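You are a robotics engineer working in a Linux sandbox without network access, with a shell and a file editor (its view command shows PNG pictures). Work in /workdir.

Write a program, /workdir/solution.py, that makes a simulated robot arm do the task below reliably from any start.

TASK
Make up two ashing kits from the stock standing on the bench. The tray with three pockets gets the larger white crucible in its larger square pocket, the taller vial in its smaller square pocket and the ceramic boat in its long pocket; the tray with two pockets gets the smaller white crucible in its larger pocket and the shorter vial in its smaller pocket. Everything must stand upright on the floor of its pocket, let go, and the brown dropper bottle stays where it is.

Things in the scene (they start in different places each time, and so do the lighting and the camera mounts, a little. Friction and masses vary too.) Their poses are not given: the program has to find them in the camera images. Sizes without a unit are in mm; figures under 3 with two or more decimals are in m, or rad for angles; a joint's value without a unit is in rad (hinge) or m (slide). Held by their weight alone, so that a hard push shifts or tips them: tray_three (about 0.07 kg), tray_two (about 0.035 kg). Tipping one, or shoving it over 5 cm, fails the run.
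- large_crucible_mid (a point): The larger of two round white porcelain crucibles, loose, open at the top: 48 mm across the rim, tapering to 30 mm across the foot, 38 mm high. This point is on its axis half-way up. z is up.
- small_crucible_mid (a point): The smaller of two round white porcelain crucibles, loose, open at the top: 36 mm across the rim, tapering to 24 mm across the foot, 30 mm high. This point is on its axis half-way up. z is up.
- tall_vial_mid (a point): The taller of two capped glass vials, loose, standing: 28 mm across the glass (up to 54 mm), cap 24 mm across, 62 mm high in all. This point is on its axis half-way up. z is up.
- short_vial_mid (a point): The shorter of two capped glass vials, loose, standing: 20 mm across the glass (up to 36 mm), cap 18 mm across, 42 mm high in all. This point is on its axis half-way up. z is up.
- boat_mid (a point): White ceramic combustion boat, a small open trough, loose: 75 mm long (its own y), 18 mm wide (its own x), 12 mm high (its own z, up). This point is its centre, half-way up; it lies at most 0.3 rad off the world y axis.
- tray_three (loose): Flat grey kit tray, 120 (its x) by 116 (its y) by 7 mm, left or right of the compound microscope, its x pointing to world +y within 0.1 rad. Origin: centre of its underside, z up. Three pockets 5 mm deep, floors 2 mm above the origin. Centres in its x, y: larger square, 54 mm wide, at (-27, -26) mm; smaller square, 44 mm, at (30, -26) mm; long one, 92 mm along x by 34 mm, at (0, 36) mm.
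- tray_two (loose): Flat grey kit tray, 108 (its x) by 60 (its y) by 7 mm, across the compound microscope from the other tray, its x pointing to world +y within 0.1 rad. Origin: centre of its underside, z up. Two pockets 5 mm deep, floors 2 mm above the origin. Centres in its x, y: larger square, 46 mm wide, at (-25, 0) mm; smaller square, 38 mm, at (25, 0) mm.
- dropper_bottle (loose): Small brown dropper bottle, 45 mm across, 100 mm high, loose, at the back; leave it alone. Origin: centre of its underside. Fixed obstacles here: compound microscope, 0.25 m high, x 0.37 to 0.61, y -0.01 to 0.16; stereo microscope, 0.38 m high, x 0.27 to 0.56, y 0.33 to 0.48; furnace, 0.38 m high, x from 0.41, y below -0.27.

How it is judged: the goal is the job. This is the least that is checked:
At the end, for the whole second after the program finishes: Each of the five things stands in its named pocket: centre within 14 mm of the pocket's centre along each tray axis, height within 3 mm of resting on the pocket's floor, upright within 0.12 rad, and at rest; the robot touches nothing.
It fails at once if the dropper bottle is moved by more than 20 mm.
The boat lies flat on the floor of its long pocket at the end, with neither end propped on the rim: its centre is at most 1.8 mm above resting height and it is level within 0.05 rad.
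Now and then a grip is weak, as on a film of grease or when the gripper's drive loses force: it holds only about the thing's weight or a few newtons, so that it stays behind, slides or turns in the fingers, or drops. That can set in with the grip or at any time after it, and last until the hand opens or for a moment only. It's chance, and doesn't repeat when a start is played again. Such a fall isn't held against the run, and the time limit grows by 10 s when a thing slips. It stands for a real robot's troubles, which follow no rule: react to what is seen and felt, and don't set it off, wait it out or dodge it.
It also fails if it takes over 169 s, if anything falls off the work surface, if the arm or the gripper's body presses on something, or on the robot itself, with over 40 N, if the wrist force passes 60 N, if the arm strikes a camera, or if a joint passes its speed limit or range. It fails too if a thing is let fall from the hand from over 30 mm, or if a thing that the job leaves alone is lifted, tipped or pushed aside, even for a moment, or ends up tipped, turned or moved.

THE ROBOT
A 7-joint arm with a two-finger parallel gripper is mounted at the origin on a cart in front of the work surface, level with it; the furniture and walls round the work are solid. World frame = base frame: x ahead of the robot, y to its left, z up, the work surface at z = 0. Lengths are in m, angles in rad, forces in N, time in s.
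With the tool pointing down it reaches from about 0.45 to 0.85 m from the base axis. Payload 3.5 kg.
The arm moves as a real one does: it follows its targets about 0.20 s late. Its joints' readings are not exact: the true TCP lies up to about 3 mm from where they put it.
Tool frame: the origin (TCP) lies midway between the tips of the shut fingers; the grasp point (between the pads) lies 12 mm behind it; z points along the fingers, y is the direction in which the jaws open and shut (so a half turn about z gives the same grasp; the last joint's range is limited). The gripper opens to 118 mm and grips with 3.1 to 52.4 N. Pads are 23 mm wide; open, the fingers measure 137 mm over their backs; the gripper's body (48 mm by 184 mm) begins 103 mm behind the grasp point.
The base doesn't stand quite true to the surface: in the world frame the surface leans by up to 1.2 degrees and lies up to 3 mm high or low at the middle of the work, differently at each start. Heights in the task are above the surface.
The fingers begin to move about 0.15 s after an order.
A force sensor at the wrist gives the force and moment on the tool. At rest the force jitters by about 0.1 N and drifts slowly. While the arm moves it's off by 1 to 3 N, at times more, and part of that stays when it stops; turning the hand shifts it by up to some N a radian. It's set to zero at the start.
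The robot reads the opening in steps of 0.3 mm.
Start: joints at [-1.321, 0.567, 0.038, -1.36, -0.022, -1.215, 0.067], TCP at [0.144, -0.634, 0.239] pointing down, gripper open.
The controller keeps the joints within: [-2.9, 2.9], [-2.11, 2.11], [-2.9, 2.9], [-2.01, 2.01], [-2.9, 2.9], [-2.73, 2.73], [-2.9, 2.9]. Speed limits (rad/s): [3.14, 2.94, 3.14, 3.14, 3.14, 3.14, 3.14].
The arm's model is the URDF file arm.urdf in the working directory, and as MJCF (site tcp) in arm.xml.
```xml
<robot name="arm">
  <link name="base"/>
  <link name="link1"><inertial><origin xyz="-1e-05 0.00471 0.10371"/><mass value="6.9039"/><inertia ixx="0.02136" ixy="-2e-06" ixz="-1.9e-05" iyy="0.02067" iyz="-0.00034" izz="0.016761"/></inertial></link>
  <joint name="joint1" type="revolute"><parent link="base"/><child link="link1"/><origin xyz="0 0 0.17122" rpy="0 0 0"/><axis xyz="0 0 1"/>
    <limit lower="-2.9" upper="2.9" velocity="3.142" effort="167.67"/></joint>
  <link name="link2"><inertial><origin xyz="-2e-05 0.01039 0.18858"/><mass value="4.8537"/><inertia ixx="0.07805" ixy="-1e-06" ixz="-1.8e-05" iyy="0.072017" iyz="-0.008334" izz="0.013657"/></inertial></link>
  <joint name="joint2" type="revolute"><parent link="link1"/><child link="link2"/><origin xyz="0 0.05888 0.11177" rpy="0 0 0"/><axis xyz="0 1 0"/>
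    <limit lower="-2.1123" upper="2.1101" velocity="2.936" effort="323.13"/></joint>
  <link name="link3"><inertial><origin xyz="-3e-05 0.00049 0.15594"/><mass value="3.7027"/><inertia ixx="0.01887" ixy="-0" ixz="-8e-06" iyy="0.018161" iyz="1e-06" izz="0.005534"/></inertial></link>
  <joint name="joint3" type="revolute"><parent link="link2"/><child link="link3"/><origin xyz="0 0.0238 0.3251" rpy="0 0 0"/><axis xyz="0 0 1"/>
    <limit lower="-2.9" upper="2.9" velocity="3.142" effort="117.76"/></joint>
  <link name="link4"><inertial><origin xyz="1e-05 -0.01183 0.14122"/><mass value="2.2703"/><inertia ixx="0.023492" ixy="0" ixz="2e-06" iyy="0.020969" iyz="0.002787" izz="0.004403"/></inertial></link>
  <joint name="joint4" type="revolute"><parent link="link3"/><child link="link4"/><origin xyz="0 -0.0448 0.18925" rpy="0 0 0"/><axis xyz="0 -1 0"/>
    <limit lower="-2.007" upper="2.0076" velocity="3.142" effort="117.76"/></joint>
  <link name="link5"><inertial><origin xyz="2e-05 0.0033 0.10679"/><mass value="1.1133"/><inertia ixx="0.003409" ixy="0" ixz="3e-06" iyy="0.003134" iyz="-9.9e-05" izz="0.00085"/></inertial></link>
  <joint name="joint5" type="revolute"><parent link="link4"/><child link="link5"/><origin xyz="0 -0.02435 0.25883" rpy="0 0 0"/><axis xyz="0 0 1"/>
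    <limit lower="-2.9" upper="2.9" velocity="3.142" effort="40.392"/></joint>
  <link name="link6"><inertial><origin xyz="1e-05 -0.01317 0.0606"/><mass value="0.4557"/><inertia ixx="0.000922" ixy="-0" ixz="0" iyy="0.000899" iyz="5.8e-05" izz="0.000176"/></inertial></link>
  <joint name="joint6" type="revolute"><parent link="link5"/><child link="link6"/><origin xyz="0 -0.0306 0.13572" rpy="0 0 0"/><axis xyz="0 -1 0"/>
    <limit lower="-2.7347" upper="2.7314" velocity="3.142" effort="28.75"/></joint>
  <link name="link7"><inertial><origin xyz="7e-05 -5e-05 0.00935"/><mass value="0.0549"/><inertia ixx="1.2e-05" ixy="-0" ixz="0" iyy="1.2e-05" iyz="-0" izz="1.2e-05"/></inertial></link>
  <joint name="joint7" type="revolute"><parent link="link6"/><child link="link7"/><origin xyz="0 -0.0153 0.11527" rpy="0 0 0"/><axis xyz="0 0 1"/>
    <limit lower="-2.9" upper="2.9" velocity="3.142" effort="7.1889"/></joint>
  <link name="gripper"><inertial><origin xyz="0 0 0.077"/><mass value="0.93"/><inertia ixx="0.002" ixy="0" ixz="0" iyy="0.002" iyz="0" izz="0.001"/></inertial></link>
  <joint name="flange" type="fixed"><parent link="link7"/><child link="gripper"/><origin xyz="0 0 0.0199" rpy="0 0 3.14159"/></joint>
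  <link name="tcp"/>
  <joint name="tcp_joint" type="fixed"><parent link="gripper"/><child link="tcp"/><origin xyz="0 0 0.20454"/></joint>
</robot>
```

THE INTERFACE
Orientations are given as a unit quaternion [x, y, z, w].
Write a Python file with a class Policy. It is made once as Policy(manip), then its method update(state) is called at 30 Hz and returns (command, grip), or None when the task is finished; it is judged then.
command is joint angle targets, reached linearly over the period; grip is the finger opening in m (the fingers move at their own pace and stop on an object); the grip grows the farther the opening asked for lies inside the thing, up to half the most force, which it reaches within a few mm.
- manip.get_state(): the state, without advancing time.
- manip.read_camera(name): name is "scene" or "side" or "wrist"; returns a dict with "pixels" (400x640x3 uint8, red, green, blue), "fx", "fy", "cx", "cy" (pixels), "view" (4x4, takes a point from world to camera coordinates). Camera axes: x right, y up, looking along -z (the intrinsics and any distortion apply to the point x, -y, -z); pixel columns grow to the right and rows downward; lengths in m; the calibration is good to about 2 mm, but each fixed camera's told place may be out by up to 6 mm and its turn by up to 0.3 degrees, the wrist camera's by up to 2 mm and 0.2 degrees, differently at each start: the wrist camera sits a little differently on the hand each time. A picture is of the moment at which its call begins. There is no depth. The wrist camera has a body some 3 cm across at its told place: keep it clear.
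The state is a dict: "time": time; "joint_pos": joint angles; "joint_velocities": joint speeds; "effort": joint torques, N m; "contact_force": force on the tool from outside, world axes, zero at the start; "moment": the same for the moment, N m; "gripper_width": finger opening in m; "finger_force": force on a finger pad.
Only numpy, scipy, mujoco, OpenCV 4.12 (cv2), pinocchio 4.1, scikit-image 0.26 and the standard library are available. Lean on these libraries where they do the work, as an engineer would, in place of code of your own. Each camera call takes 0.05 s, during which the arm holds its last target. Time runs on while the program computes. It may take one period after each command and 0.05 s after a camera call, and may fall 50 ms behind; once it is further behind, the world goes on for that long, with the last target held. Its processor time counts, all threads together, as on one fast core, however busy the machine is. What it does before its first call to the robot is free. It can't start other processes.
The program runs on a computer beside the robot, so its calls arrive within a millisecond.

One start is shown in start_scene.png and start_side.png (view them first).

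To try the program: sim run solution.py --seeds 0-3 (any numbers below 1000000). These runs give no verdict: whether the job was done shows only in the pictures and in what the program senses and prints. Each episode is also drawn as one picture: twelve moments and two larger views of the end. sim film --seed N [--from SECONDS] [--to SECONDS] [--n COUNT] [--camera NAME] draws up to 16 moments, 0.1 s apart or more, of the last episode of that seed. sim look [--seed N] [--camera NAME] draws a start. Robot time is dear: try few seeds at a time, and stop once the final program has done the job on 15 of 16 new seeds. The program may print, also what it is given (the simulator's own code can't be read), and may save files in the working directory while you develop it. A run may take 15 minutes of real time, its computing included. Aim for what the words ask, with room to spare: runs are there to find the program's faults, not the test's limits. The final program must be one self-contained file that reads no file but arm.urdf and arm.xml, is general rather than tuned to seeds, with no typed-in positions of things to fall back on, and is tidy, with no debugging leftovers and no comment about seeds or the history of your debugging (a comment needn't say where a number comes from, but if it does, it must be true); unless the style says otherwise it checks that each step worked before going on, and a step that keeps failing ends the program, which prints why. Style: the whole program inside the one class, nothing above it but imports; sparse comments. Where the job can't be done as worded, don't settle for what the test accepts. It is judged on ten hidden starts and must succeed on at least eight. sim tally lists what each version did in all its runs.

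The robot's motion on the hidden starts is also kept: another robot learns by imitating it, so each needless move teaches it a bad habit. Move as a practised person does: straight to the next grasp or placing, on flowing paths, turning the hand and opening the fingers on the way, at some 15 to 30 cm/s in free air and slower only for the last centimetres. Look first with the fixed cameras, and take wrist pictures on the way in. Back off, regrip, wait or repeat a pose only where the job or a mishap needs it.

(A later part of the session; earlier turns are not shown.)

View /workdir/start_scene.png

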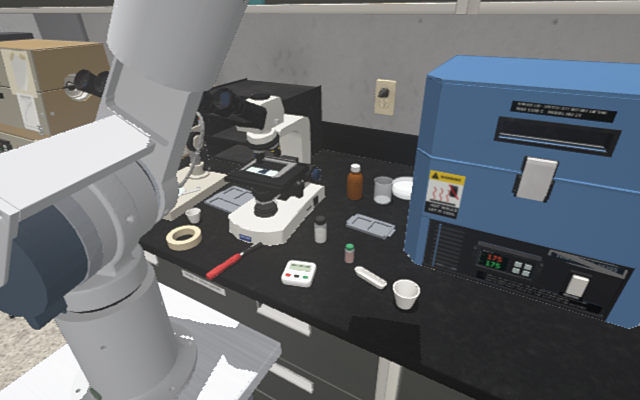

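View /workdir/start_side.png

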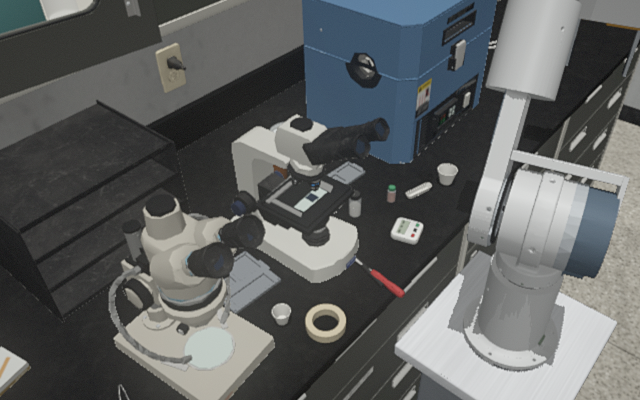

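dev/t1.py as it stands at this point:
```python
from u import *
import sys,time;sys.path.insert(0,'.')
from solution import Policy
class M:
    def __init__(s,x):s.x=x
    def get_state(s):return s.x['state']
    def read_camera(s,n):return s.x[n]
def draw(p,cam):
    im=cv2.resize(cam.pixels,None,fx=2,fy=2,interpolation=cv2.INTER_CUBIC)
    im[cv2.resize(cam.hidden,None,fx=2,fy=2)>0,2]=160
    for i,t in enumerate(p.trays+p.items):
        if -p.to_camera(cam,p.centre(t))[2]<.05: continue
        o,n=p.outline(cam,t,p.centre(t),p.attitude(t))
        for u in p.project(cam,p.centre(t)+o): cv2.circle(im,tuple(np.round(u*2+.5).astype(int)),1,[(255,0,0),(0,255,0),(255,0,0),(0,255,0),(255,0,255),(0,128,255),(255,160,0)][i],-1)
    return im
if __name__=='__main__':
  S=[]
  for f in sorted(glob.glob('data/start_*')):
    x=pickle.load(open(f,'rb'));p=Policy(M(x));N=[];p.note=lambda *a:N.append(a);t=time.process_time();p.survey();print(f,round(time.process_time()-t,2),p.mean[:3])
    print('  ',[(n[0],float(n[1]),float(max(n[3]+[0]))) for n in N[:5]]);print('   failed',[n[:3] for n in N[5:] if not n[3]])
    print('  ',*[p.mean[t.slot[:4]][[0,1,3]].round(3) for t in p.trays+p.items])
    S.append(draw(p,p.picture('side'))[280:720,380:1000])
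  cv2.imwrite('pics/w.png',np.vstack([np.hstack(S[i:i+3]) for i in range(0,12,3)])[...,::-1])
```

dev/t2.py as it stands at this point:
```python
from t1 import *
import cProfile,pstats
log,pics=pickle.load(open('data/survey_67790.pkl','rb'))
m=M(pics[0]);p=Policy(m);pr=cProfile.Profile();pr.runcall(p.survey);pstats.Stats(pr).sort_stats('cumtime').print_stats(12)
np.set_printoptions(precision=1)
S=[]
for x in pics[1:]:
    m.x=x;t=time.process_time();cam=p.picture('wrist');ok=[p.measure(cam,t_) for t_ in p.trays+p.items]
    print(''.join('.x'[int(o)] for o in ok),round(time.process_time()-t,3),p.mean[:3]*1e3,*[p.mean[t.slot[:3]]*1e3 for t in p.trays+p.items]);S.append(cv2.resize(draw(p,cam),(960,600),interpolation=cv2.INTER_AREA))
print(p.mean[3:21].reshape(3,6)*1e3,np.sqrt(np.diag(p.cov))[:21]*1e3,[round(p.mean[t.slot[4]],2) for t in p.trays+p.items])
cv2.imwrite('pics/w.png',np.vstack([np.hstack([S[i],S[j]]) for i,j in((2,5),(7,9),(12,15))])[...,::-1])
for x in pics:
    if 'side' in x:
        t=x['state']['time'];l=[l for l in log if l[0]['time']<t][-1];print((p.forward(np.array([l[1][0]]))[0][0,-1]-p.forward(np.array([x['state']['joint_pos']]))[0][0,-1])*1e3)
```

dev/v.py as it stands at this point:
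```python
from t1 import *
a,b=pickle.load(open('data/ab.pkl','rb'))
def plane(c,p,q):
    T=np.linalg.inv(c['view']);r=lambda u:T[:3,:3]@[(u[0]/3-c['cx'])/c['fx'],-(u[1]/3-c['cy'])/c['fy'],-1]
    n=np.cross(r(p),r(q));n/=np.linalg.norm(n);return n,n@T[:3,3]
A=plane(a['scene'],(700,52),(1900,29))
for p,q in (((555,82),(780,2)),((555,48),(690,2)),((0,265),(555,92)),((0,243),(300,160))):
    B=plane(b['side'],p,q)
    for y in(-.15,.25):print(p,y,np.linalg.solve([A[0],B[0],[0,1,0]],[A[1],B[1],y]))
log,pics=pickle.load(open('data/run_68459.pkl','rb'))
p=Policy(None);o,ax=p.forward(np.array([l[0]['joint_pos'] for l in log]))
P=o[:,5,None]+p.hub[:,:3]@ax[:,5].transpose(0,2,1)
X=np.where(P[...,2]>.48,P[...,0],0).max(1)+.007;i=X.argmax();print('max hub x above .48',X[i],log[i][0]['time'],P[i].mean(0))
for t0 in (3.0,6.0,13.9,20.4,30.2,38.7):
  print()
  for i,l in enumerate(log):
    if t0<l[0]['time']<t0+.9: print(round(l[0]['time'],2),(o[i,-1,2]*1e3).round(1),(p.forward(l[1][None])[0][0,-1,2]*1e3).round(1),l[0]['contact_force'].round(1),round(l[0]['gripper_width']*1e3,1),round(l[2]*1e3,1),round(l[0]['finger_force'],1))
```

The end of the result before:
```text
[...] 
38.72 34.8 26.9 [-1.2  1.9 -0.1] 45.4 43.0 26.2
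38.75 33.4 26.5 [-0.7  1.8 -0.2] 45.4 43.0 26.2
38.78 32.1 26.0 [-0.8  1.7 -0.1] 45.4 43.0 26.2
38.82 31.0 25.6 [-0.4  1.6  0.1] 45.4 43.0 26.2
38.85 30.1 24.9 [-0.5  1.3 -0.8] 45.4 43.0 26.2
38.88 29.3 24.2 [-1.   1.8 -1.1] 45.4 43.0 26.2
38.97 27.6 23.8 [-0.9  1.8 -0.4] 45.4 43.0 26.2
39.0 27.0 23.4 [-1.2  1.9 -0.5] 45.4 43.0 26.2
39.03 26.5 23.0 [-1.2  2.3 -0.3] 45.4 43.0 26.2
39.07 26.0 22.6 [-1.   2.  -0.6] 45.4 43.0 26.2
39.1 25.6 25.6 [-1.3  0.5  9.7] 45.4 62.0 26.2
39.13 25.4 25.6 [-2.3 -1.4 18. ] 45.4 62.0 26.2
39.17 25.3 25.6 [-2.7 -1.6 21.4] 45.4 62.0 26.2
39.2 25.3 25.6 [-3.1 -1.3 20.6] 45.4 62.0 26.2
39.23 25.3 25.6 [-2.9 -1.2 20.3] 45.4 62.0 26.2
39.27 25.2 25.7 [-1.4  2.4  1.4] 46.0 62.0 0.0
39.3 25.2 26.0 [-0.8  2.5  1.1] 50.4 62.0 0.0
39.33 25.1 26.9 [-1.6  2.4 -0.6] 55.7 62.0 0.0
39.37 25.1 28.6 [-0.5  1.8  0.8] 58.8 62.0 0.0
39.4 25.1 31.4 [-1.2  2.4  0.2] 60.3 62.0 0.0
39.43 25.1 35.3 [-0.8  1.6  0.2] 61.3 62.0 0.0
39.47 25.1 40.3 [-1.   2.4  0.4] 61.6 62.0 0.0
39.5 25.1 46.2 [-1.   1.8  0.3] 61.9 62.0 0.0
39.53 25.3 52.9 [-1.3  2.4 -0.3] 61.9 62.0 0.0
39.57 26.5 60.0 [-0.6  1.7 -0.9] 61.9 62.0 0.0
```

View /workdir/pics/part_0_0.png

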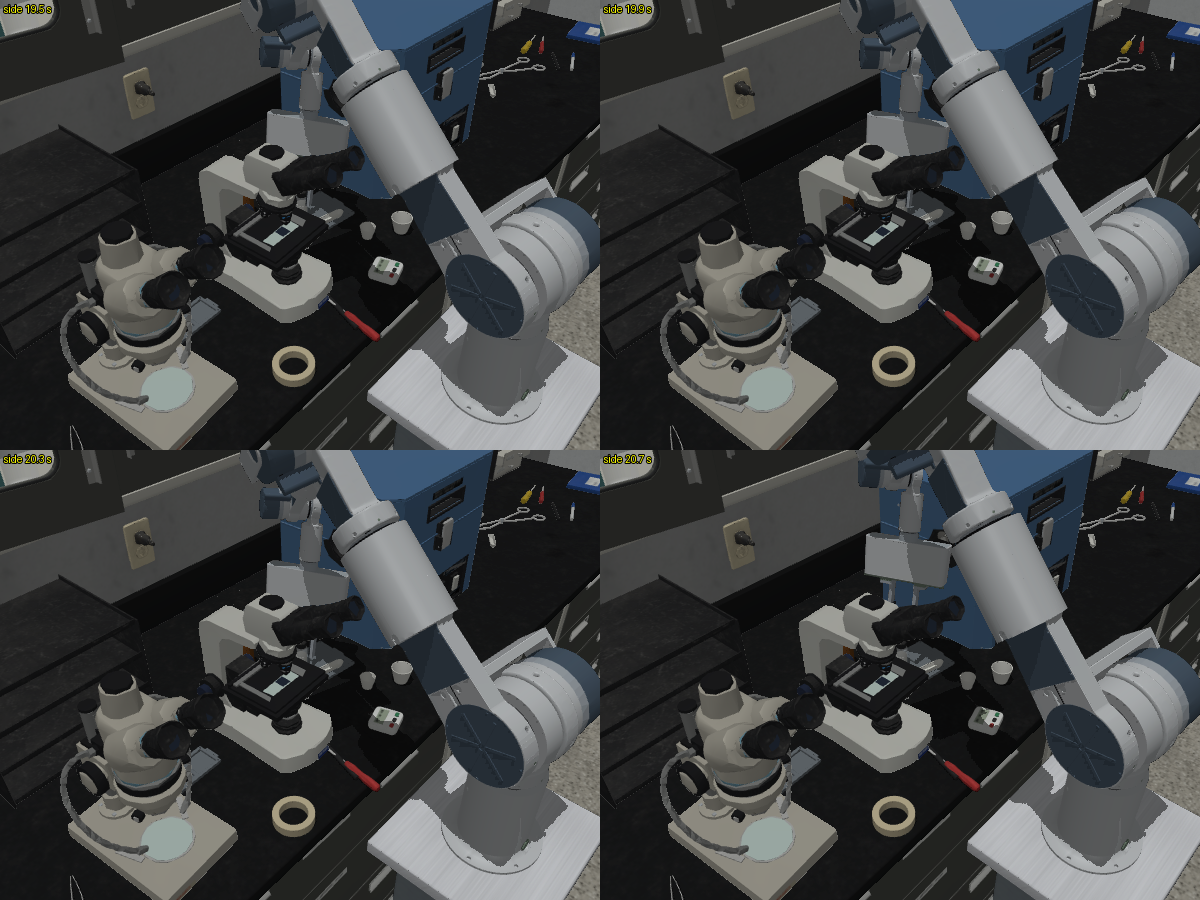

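```bash
cd /workdir; cat > dev/rv.py <<'E'
from t1 import *
from types import SimpleNamespace as NS
def load(p,pic):
    n,st,c,mean,held=pic;p.manip=M({n:c,'state':st});p.mean=mean.copy();p.held=None
    if held:
        p.held=[i for i in p.items if i.name==held[0]][0];p.held.offset,p.held.in_hand=held[1:3]
    return p.picture(n),st
def tile(p,pic,size=380,half=110):
    cam,st=load(p,pic);k=size/(2*half);x0,y0=350-half,205-half
    im=(255*(cam.pixels[y0:y0+2*half,x0:x0+2*half]/255.)**.8).astype(np.uint8);im=cv2.resize(im,(size,size),interpolation=cv2.INTER_CUBIC)
    for t in p.trays+p.items:
        if t is p.held:
            o,a=p.forward(st['joint_pos'][None]);U=cv2.convexHull(p.project(cam,o[0,-1]+t.in_hand@a[0,-1].T).astype(np.float32))[:,0];col=(255,0,0)
        else:
            if -p.to_camera(cam,p.centre(t))[2]<.1: continue
            U=p.project(cam,p.centre(t)+p.outline(cam,t,p.centre(t),p.attitude(t),32)[0]);col=(0,255,0)
        for u in U: cv2.circle(im,tuple(((u-[x0,y0]+.5)*k).astype(int)),1,col,-1)
    cv2.putText(im,f"{st['time']:.1f}",(4,16),0,.6,(255,255,0));return im
if __name__=='__main__':
    log,pics=pickle.load(open(f'data/run_{sys.argv[1]}.pkl','rb'));p=Policy(None);W=[x for x in pics if x[0]=='wrist']
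    T=[tile(p,min(W,key=lambda x:abs(x[1]['time']-float(t)+.05))) for t in sys.argv[2:]]
    T+=[T[0]*0]*(-len(T)%5)
    cv2.imwrite('pics/w.png',np.vstack([np.hstack(T[i:i+5]) for i in range(0,len(T),5)])[...,::-1])
E
python3 dev/rv.py 68459 2.22 4.15 6.13 7.25 7.63 8.85 10.6 13.48 14.07 15.08 16.83 19.78 20.37 21.66 24.76 26.27 30.21 31.43 38.93 40.25
cat > dev/v.py <<'E'
from t1 import *
a,b=pickle.load(open('data/ab.pkl','rb'))
def ray(c,u):
    T=np.linalg.inv(c['view']);return T[:3,3],T[:3,:3]@[(u[0]/3-c['cx'])/c['fx'],-(u[1]/3-c['cy'])/c['fy'],-1]
o,d=ray(b['side'],(555,92));print('door corner',o+d*(.476-o[2])/d[2])
A=np.zeros((3,3));B=np.zeros(3)
for o,d in (ray(a['scene'],(957,273)),ray(b['side'],(368,265))):
    d=d/np.linalg.norm(d);M_=np.eye(3)-np.outer(d,d);A+=M_;B+=M_@o
print('shelf back corner',np.linalg.solve(A,B))
log,pics=pickle.load(open('data/survey_67790.pkl','rb'))
for u in ((192,147),(209,290)):print([ (lambda o,d:o+d*(z-o[2])/d[2])(*ray(pics[12]['wrist'],np.array(u)*3)) for z in (0,.1,.24)])
E
python3 dev/v.py
```

View /workdir/pics/w.png

```text
door corner [0.6421 0.2114 0.476 ]
shelf back corner [0.9584 0.2103 0.2419]
[array([ 0.6853,  0.2068, -0.    ]), array([0.6418, 0.2015, 0.1   ]), array([0.5808, 0.1941, 0.24  ])]
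[array([0.6806, 0.4608, 0.    ]), array([0.638 , 0.4041, 0.1   ]), array([0.5784, 0.3248, 0.24  ])]
```

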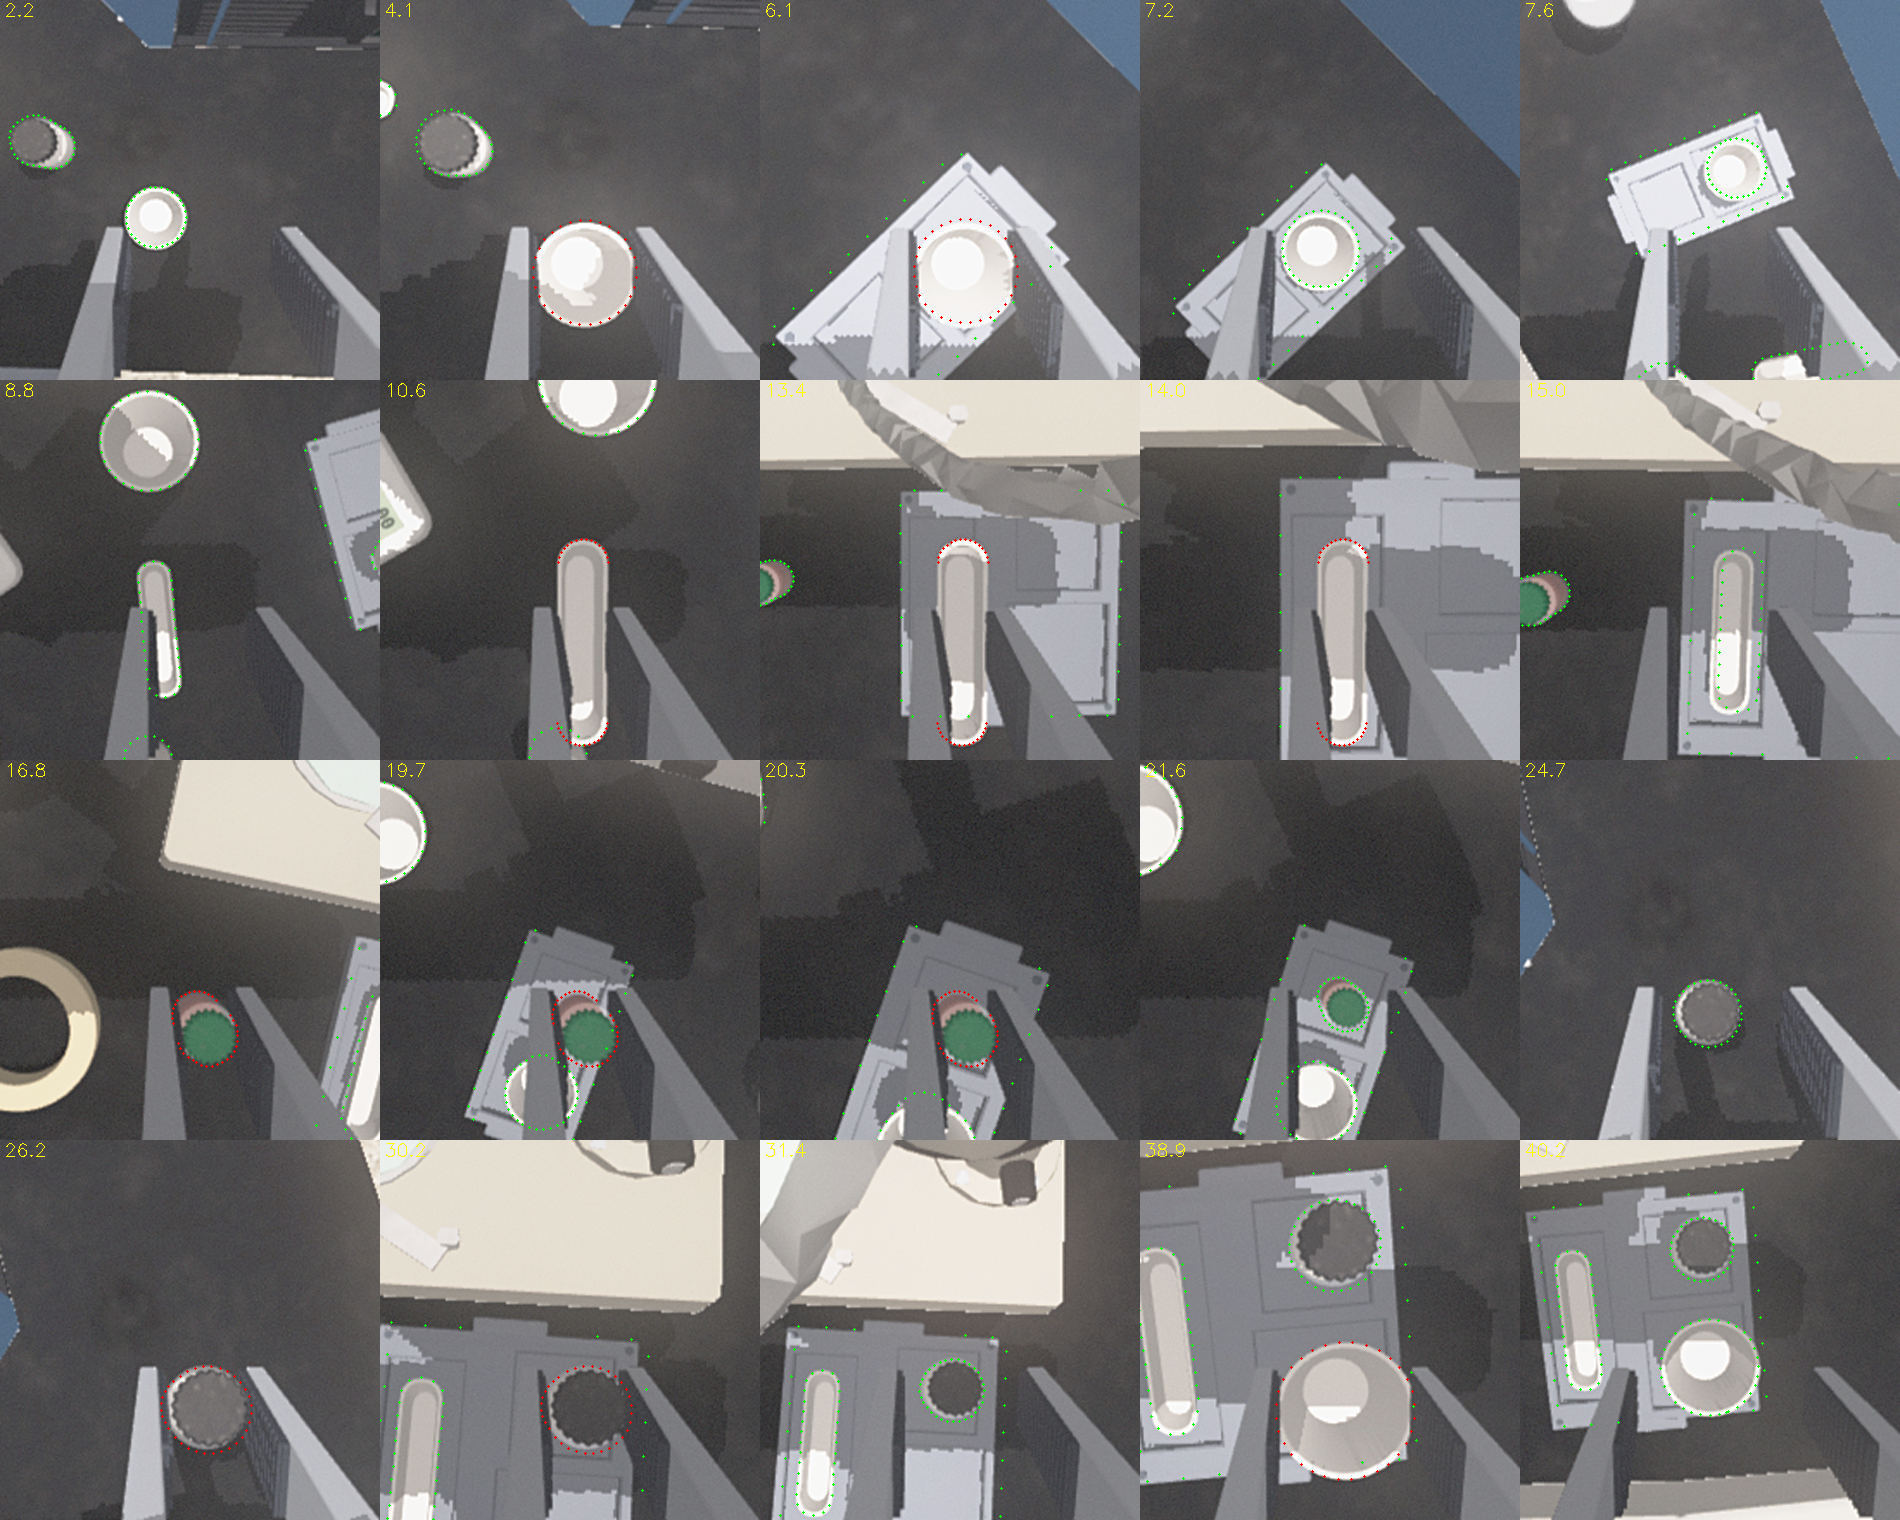

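```bash
cd /workdir; cat > dev/v.py <<'E'
from rv import *
np.set_printoptions(precision=1)
log,pics=pickle.load(open('data/run_68459.pkl','rb'));p=Policy(None);S=[]
for x in pics[2:-3]:
    m=x[3];print(round(x[1]['time'],1),m[:3]*1e3,m[15:21]*1e3,*[m[t.slot]*[1e3,1e3,1e3,100,1] for t in p.trays+p.items[3:4]])
for i in (3,5,7,8):
    cam,st=load(p,pics[i]);S.append(cv2.resize(draw(p,cam),(960,600),interpolation=cv2.INTER_AREA))
cv2.imwrite('pics/w.png',np.vstack([np.hstack(S[:2]),np.hstack(S[2:])])[...,::-1])
E
python3 dev/v.py
```

View /workdir/pics/w.png

```text
0.9 [-0.7 -7.5  1.9] [0. 0. 0. 0. 0. 0.] [489.9 248.7   3.  165.9  -0.1] [ 539.3 -151.9    1.5  155.4   -0.1] [362.  251.1  21.4   1.3  -0.1]
1.4 [-0.7 -7.5  1.9] [0. 0. 0. 0. 0. 0.] [489.9 248.7   3.  165.9  -0.1] [ 539.3 -151.9    1.5  155.4   -0.1] [362.  251.1  21.4   1.3  -0.1]
1.8 [ 2.7 -7.4  1.6] [-0.2 -0.8  0.6 -1.4  1.1  1.2] [486.3 252.    6.6 166.   -0.1] [ 536.9 -146.8    5.2  155.6   -0.1] [358.7 254.2  24.9   1.4  -0.1]
2.2 [  1.5 -10.2   1.4] [-0.2 -1.2  0.5 -3.5  1.4  1.4] [487.4 252.    5.3 166.   -0.1] [ 538.8 -147.4    3.5  155.7   -0.2] [359.5 254.3  23.8   1.3  -0.1]
4.1 [  1.6 -11.5   1. ] [-0.3 -1.1  0.6 -3.4  1.3  1.3] [487.2 251.9   5.2 166.   -0.1] [ 538.9 -147.5    3.5  155.6   -0.2] [359.3 254.2  23.8   1.3  -0.1]
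4.5 [  1.6 -11.5   1. ] [-0.2 -1.1  0.5 -3.4  1.6  1.2] [487.1 251.9   5.2 166.   -0.1] [ 538.9 -147.5    3.4  155.6   -0.2] [359.2 254.2  23.8   1.3  -0.1]
4.9 [  1.9 -11.6   0.6] [-0.  -0.8  0.6 -3.5  1.7  0.7] [486.7 251.7   5.4 166.   -0.1] [ 538.4 -147.5    3.8  155.6   -0.2] [358.9 253.9  24.    1.4  -0.1]
5.3 [  2.  -11.6   0.5] [ 0.1 -0.6  0.6 -3.6  2.   0.7] [486.5 251.5   5.5 166.   -0.2] [ 538.1 -147.5    3.9  155.7   -0.2] [358.7 253.7  24.1   1.4  -0.1]
5.7 [  1.9 -11.5   0.7] [ 0.1 -0.6  0.6 -3.7  2.1  0.7] [486.5 251.5   5.5 166.   -0.1] [ 538.2 -147.5    3.8  155.7   -0.2] [358.8 253.8  24.    1.4  -0.1]
6.1 [  1.9 -11.5   0.7] [ 0.1 -0.6  0.6 -3.7  2.1  0.7] [486.5 251.5   5.5 166.   -0.1] [ 538.2 -147.5    3.8  155.7   -0.2] [358.8 253.8  24.    1.4  -0.1]
7.2 [  1.9 -11.5   0.7] [ 0.1 -0.6  0.6 -3.7  2.1  0.7] [486.5 251.5   5.5 166.   -0.1] [ 538.2 -147.5    3.8  155.7   -0.2] [358.8 253.8  24.    1.4  -0.1]
7.6 [  1.9 -11.5   0.7] [ 0.1 -0.6  0.6 -3.7  2.1  0.7] [486.5 251.5   5.5 166.   -0.1] [ 538.2 -147.5    3.8  155.7   -0.2] [358.8 253.8  24.    1.4  -0.1]
8.0 [ 2.5 -8.1  0.2] [ 0.3 -0.5  0.6 -3.4  2.3 -0. ] [486.1 251.1   6.  166.   -0.2] [ 536.4 -148.3    5.1  155.7   -0.2] [358.5 253.4  24.3   1.4  -0.1]
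8.4 [ 2.7 -7.2  0. ] [ 0.1 -0.6  0.5 -3.4  2.1 -0.2] [486.1 250.8   6.2 166.   -0.2] [ 535.8 -148.6    5.5  155.6   -0.2] [358.6 253.   24.5   1.4  -0.1]
8.8 [ 2.7 -7.5  0. ] [ 0.  -0.5  0.5 -3.4  2.3 -0.1] [486.  250.6   6.2 166.   -0.2] [ 535.5 -148.8    5.4  155.6   -0.3] [358.5 252.9  24.5   1.4  -0.1]
10.6 [ 2.7 -8.   0.1] [-0.  -0.5  0.5 -3.4  2.3 -0. ] [486.  250.6   6.2 166.   -0.2] [ 535.4 -148.8    5.4  155.6   -0.3] [358.4 252.9  24.5   1.4  -0.1]
11.1 [ 2.7 -8.4  0.1] [-0.1 -0.4  0.4 -3.3  2.4  0.1] [485.9 250.5   6.2 166.   -0.2] [ 535.  -149.1    5.4  155.5   -0.3] [358.4 252.7  24.6   1.4  -0.1]
11.7 [ 2.7 -8.9  0.2] [-0.1 -0.5  0.4 -3.2  2.3  0.1] [486.  250.6   6.1 166.   -0.2] [ 535.2 -149.     5.4  155.5   -0.3] [358.4 252.9  24.5   1.4  -0.1]
12.3 [ 2.7 -8.9  0.2] [-0.1 -0.5  0.4 -3.2  2.3  0.1] [486.  250.6   6.1 166.   -0.2] [ 535.2 -149.     5.4  155.5   -0.3] [358.4 252.9  24.5   1.4  -0.1]
12.9 [ 2.9 -8.6  0.3] [-0.2 -0.5  0.3 -3.3  2.4  0.3] [485.4 249.6   6.5 166.2  -0.1] [ 535.3 -149.1    5.6  155.5   -0.3] [358.2 251.6  24.7  -0.2  -0.2]
13.4 [ 2.9 -8.4 -0.1] [-0.1 -0.5  0.2 -3.2  2.5  0.3] [485.2 249.5   6.4 166.3  -0.1] [ 535.3 -149.1    5.6  155.5   -0.3] [358.4 251.4  24.5  -1.6  -0.2]
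14.0 [ 2.5 -7.8 -1.9] [-0.1 -0.5  0.2 -3.   2.8  0.3] [485.2 249.4   5.6 166.1  -0.1] [ 535.3 -149.1    5.6  155.5   -0.3] [358.4 251.4  23.6  -1.7  -0.2]
15.0 [ 2.3 -7.2 -3.4] [-0.1 -0.6  0.1 -2.8  2.9  0.3] [485.2 249.3   4.9 166.1  -0.1] [ 535.4 -149.2    5.7  155.5   -0.3] [358.2 251.2  23.   -1.   -0.2]
16.8 [ 2.4 -6.7 -3.2] [-0.1 -0.6  0.1 -2.9  3.   0.3] [485.2 249.3   5.  166.   -0.1] [ 535.4 -149.2    5.7  155.5   -0.3] [358.2 251.2  22.8  -0.4  -0.2]
17.4 [ 2.3 -6.7 -3.3] [-0.1 -0.6  0.1 -2.9  3.   0.3] [485.2 249.3   4.9 166.1  -0.1] [ 535.4 -149.2    5.7  155.5   -0.3] [358.2 251.2  22.8  -0.3  -0.2]
17.9 [ 2.3 -6.7 -3.3] [-0.1 -0.6  0.1 -2.9  3.   0.3] [485.2 249.3   4.9 166.1  -0.1] [ 535.4 -149.2    5.7  155.5   -0.3] [358.2 251.2  22.8  -0.3  -0.2]
18.6 [ 2.3 -6.8 -3.7] [-0.1 -0.6  0.  -2.7  2.8  0.2] [485.2 249.3   4.9 166.1  -0.1] [ 535.4 -149.2    5.7  155.5   -0.3] [358.2 251.2  22.7  -0.2  -0.2]
19.1 [ 2.3 -6.7 -3.3] [-0.1 -0.8  0.  -2.5  2.7  0.2] [485.2 249.4   4.9 166.1  -0.1] [ 535.4 -149.1    5.7  155.5   -0.3] [358.2 251.3  22.7  -0.2  -0.2]
19.7 [ 2.3 -6.6 -3.2] [-0.1 -0.8  0.  -2.5  2.7  0.2] [485.2 249.4   4.9 166.1  -0.1] [ 535.4 -149.1    5.7  155.5   -0.3] [358.2 251.3  22.7  -0.2  -0.2]
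20.3 [ 2.3 -6.5 -3.5] [-0.2 -0.8  0.  -2.4  2.6  0.4] [485.3 249.4   4.9 166.   -0.1] [ 535.2 -149.2    5.8  155.3   -0.3] [358.2 251.3  22.7  -0.2  -0.2]
21.6 [ 2.3 -6.4 -3.5] [-0.3 -0.8  0.  -2.2  2.6  0.4] [485.3 249.4   4.9 166.   -0.1] [ 535.1 -149.4    5.8  155.3   -0.3] [ 535.7 -124.3   25.2  345.6    0. ]
22.1 [ 2.3 -6.4 -3.5] [-0.2 -0.9  0.  -2.2  2.6  0.4] [485.3 249.4   4.9 166.   -0.1] [ 535.1 -149.4    5.8  155.3   -0.3] [ 535.7 -124.3   25.2  345.6    0. ]
22.6 [ 2.3 -6.7 -3.5] [-0.3 -0.9  0.  -2.2  2.6  0.5] [485.3 249.4   4.9 166.   -0.1] [ 535.2 -149.2    5.8  155.4   -0.3] [ 535.7 -124.3   25.2  345.6    0. ]
23.2 [ 2.3 -6.8 -3.4] [-0.3 -0.9  0.  -2.2  2.5  0.5] [485.3 249.4   4.9 166.   -0.1] [ 535.3 -149.1    5.8  155.4   -0.3] [ 535.7 -124.3   25.2  345.6    0. ]
23.7 [ 2.2 -7.2 -3.3] [-0.2 -0.9  0.1 -2.2  2.5  0.5] [485.3 249.4   4.9 166.   -0.1] [ 535.1 -149.1    5.7  155.4   -0.3] [ 535.7 -124.3   25.   345.6    0. ]
24.2 [ 2.1 -7.5 -3.3] [-0.2 -0.9  0.2 -2.1  2.4  0.6] [485.2 249.4   4.8 166.   -0.1] [ 534.5 -149.1    5.6  155.4   -0.3] [ 535.7 -124.3   24.9  345.6    0. ]
24.7 [ 2.2 -7.5 -3.3] [-0.2 -0.9  0.1 -2.   2.3  0.7] [485.1 249.4   4.8 166.   -0.1] [ 534.2 -149.3    5.6  155.4   -0.3] [ 535.7 -124.3   24.9  345.6    0. ]
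26.2 [ 2.2 -7.  -3. ] [-0.2 -0.9  0.1 -2.1  2.3  0.7] [485.2 249.4   4.9 166.   -0.1] [ 534.2 -149.3    5.6  155.4   -0.3] [ 535.7 -124.3   24.9  345.6    0. ]
26.9 [ 2.2 -7.  -3. ] [-0.2 -0.9  0.1 -2.1  2.3  0.7] [485.2 249.4   4.9 166.   -0.1] [ 534.2 -149.3    5.6  155.4   -0.3] [ 535.7 -124.3   24.9  345.6    0. ]
27.6 [ 2.2 -6.9 -3. ] [-0.2 -0.9  0.  -2.   2.3  0.7] [485.2 249.4   4.9 166.   -0.1] [ 534.  -149.5    5.7  155.3   -0.3] [ 535.7 -124.3   25.   345.6    0. ]
28.2 [ 2.2 -7.1 -3. ] [-0.2 -0.9  0.1 -2.   2.2  0.7] [485.1 249.4   4.9 166.   -0.1] [ 534.1 -149.5    5.6  155.2   -0.2] [ 535.7 -124.3   24.9  345.6    0. ]
28.9 [ 2.2 -7.7 -2.7] [-0.1 -1.   0.  -2.   2.3  0.8] [485.1 249.4   5.  166.   -0.1] [ 534.5 -149.2    5.5  155.1   -0.2] [ 535.7 -124.3   24.9  345.6    0. ]
29.5 [ 2.2 -7.7 -2.6] [-0.1 -0.9  0.1 -2.   2.3  0.8] [485.1 249.4   4.9 166.   -0.1] [ 534.5 -149.2    5.4  155.1   -0.2] [ 535.7 -124.3   24.8  345.6    0. ]
30.2 [ 2.1 -7.7 -2.6] [-0.1 -1.   0.1 -2.   2.3  0.8] [485.1 249.4   4.9 166.   -0.1] [ 534.5 -149.2    5.4  155.1   -0.2] [ 535.7 -124.3   24.8  345.6    0. ]
31.4 [ 2.1 -7.7 -2.6] [-0.1 -1.   0.1 -2.   2.4  0.9] [485.1 249.4   4.8 166.   -0.1] [ 534.5 -149.3    5.4  155.1   -0.2] [ 535.7 -124.3   24.8  345.6    0. ]
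31.8 [ 2.1 -7.6 -2.7] [-0.1 -1.   0.1 -1.9  2.4  0.9] [485.1 249.4   4.8 166.   -0.1] [ 534.5 -149.3    5.4  155.1   -0.2] [ 535.7 -124.3   24.7  345.6    0. ]
32.3 [ 2.1 -7.6 -2.7] [-0.1 -1.   0.1 -1.9  2.4  0.9] [485.1 249.4   4.8 166.   -0.1] [ 534.5 -149.3    5.4  155.1   -0.2] [ 535.7 -124.3   24.7  345.6    0. ]
32.8 [ 2.1 -7.6 -2.7] [-0.1 -1.   0.2 -1.9  2.4  0.9] [485.1 249.4   4.8 166.   -0.1] [ 534.5 -149.3    5.4  155.1   -0.2] [ 535.7 -124.3   24.7  345.6    0. ]
33.2 [ 2.  -7.7 -2.6] [-0.1 -1.   0.2 -1.8  2.3  0.8] [485.1 249.4   4.8 166.   -0.1] [ 534.5 -149.2    5.3  155.1   -0.2] [ 535.7 -124.3   24.7  345.6    0. ]
33.7 [ 2.  -7.7 -2.6] [-0.1 -1.   0.2 -2.   2.1  0.8] [485.1 249.4   4.8 166.   -0.1] [ 535.  -149.2    5.4  155.2   -0.2] [ 535.7 -124.3   24.7  345.6    0. ]
35.6 [ 2.  -7.7 -2.6] [-0.1 -1.   0.2 -2.   2.1  0.8] [485.1 249.4   4.8 166.   -0.1] [ 535.  -149.2    5.4  155.2   -0.2] [ 535.7 -124.3   24.7  345.6    0. ]
36.2 [ 2.  -7.7 -2.6] [-0.1 -1.   0.2 -2.   2.1  0.8] [485.1 249.4   4.8 166.   -0.1] [ 535.  -149.2    5.4  155.2   -0.2] [ 535.7 -124.3   24.7  345.6    0. ]
36.8 [ 2.  -7.7 -2.6] [-0.1 -1.   0.2 -2.   2.1  0.8] [485.1 249.4   4.8 166.   -0.1] [ 535.  -149.2    5.4  155.2   -0.2] [ 535.7 -124.3   24.7  345.6    0. ]
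37.3 [ 2.  -7.7 -2.6] [-0.1 -1.1  0.3 -1.9  2.1  0.8] [485.  249.4   4.7 166.   -0.1] [ 535.  -149.2    5.3  155.2   -0.2] [ 535.7 -124.3   24.6  345.6    0. ]
37.8 [ 2.1 -7.7 -2.4] [-0.1 -1.   0.2 -1.9  2.1  0.8] [485.  249.4   4.8 166.   -0.1] [ 535.  -149.2    5.4  155.2   -0.2] [ 535.7 -124.3   24.7  345.6    0. ]
38.4 [ 2.1 -7.7 -2.3] [-0.1 -1.1  0.2 -1.9  2.1  0.8] [485.  249.4   4.9 166.   -0.1] [ 535.  -149.2    5.4  155.2   -0.2] [ 535.7 -124.3   24.7  345.6    0. ]
38.9 [ 2.1 -7.7 -2.3] [-0.1 -1.1  0.2 -1.9  2.2  0.8] [485.  249.4   4.9 166.   -0.1] [ 535.  -149.2    5.4  155.2   -0.2] [ 535.7 -124.3   24.8  345.6    0. ]
40.2 [ 2.1 -7.7 -2.3] [-0.1 -1.1  0.2 -1.9  2.2  0.8] [485.  249.4   4.9 166.   -0.1] [ 535.  -149.2    5.4  155.2   -0.2] [ 535.7 -124.3   24.8  345.6    0. ]
```

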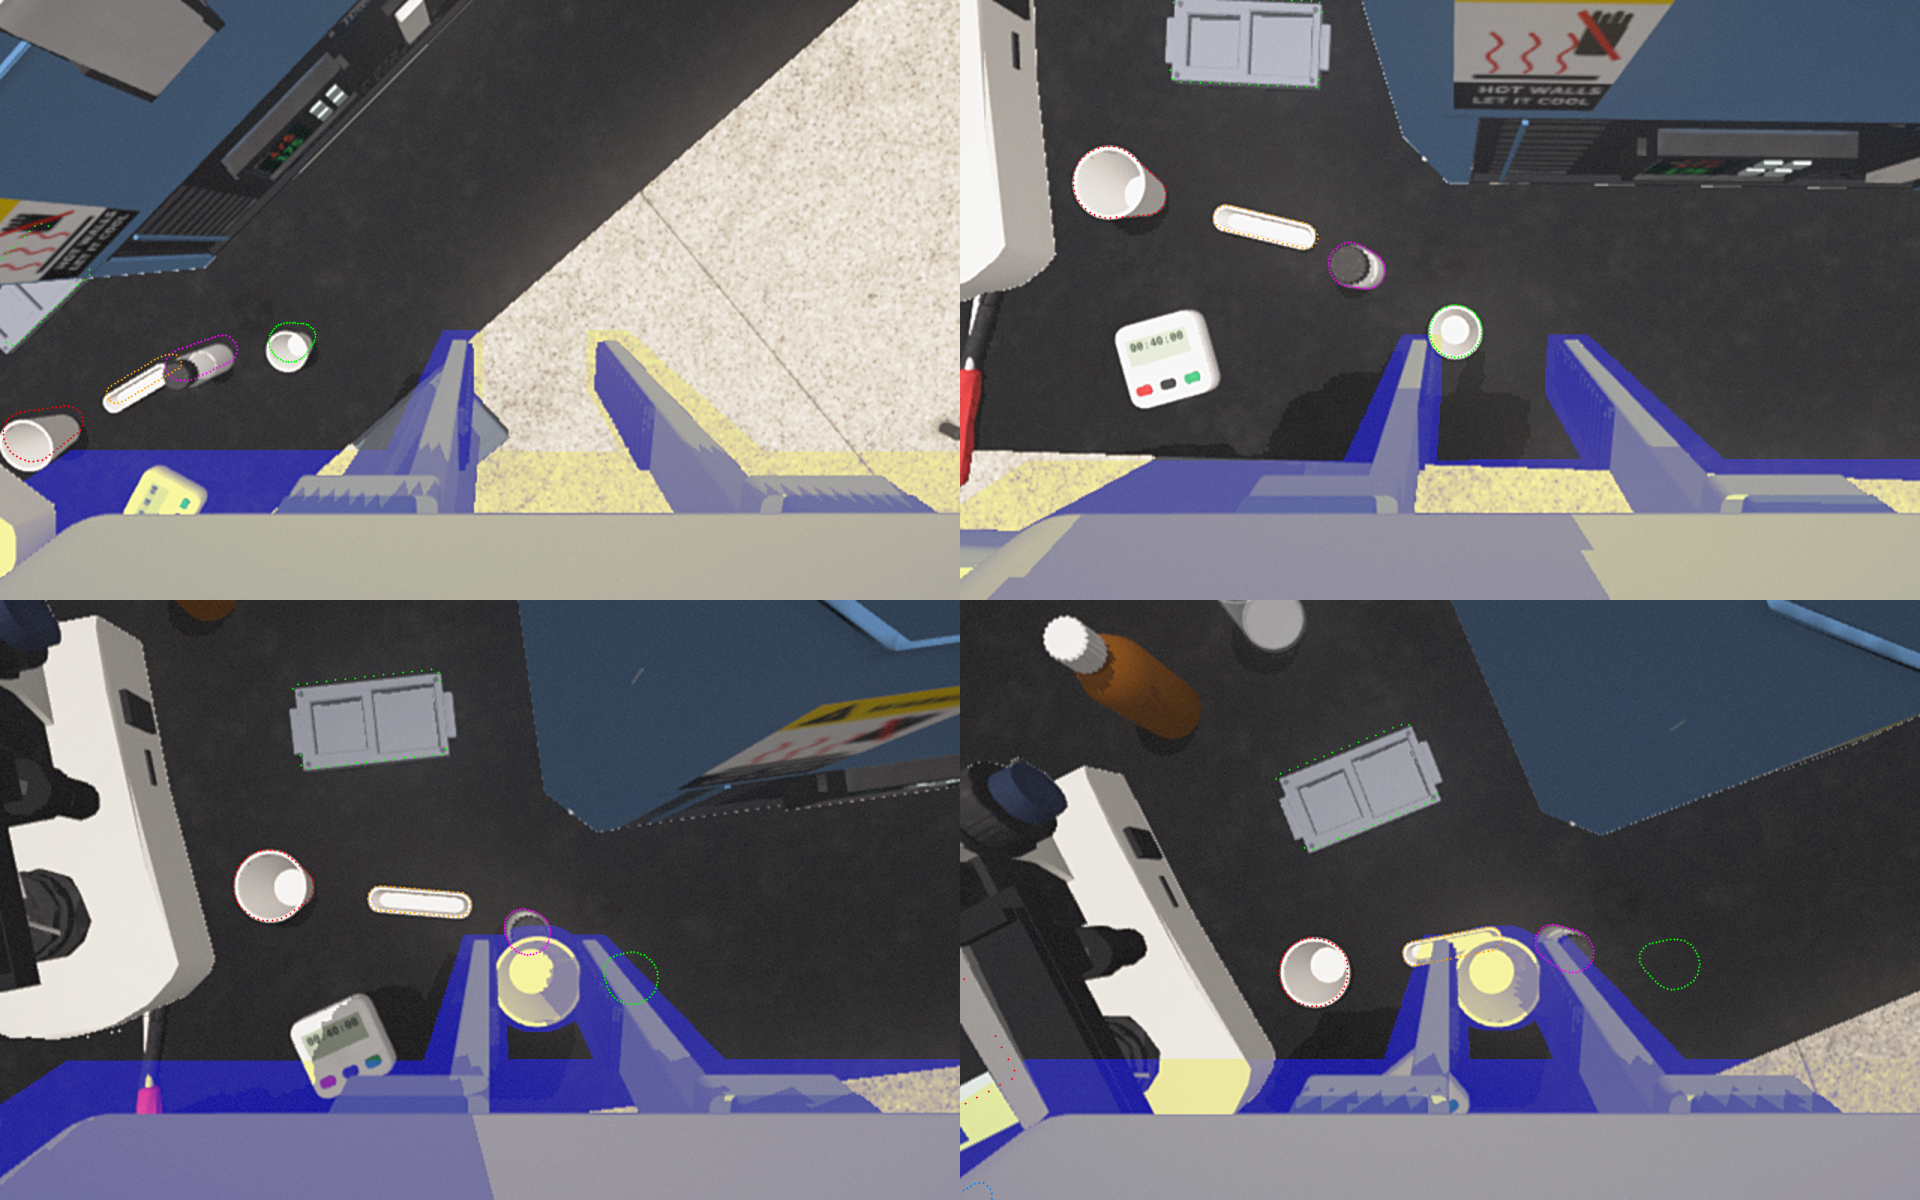

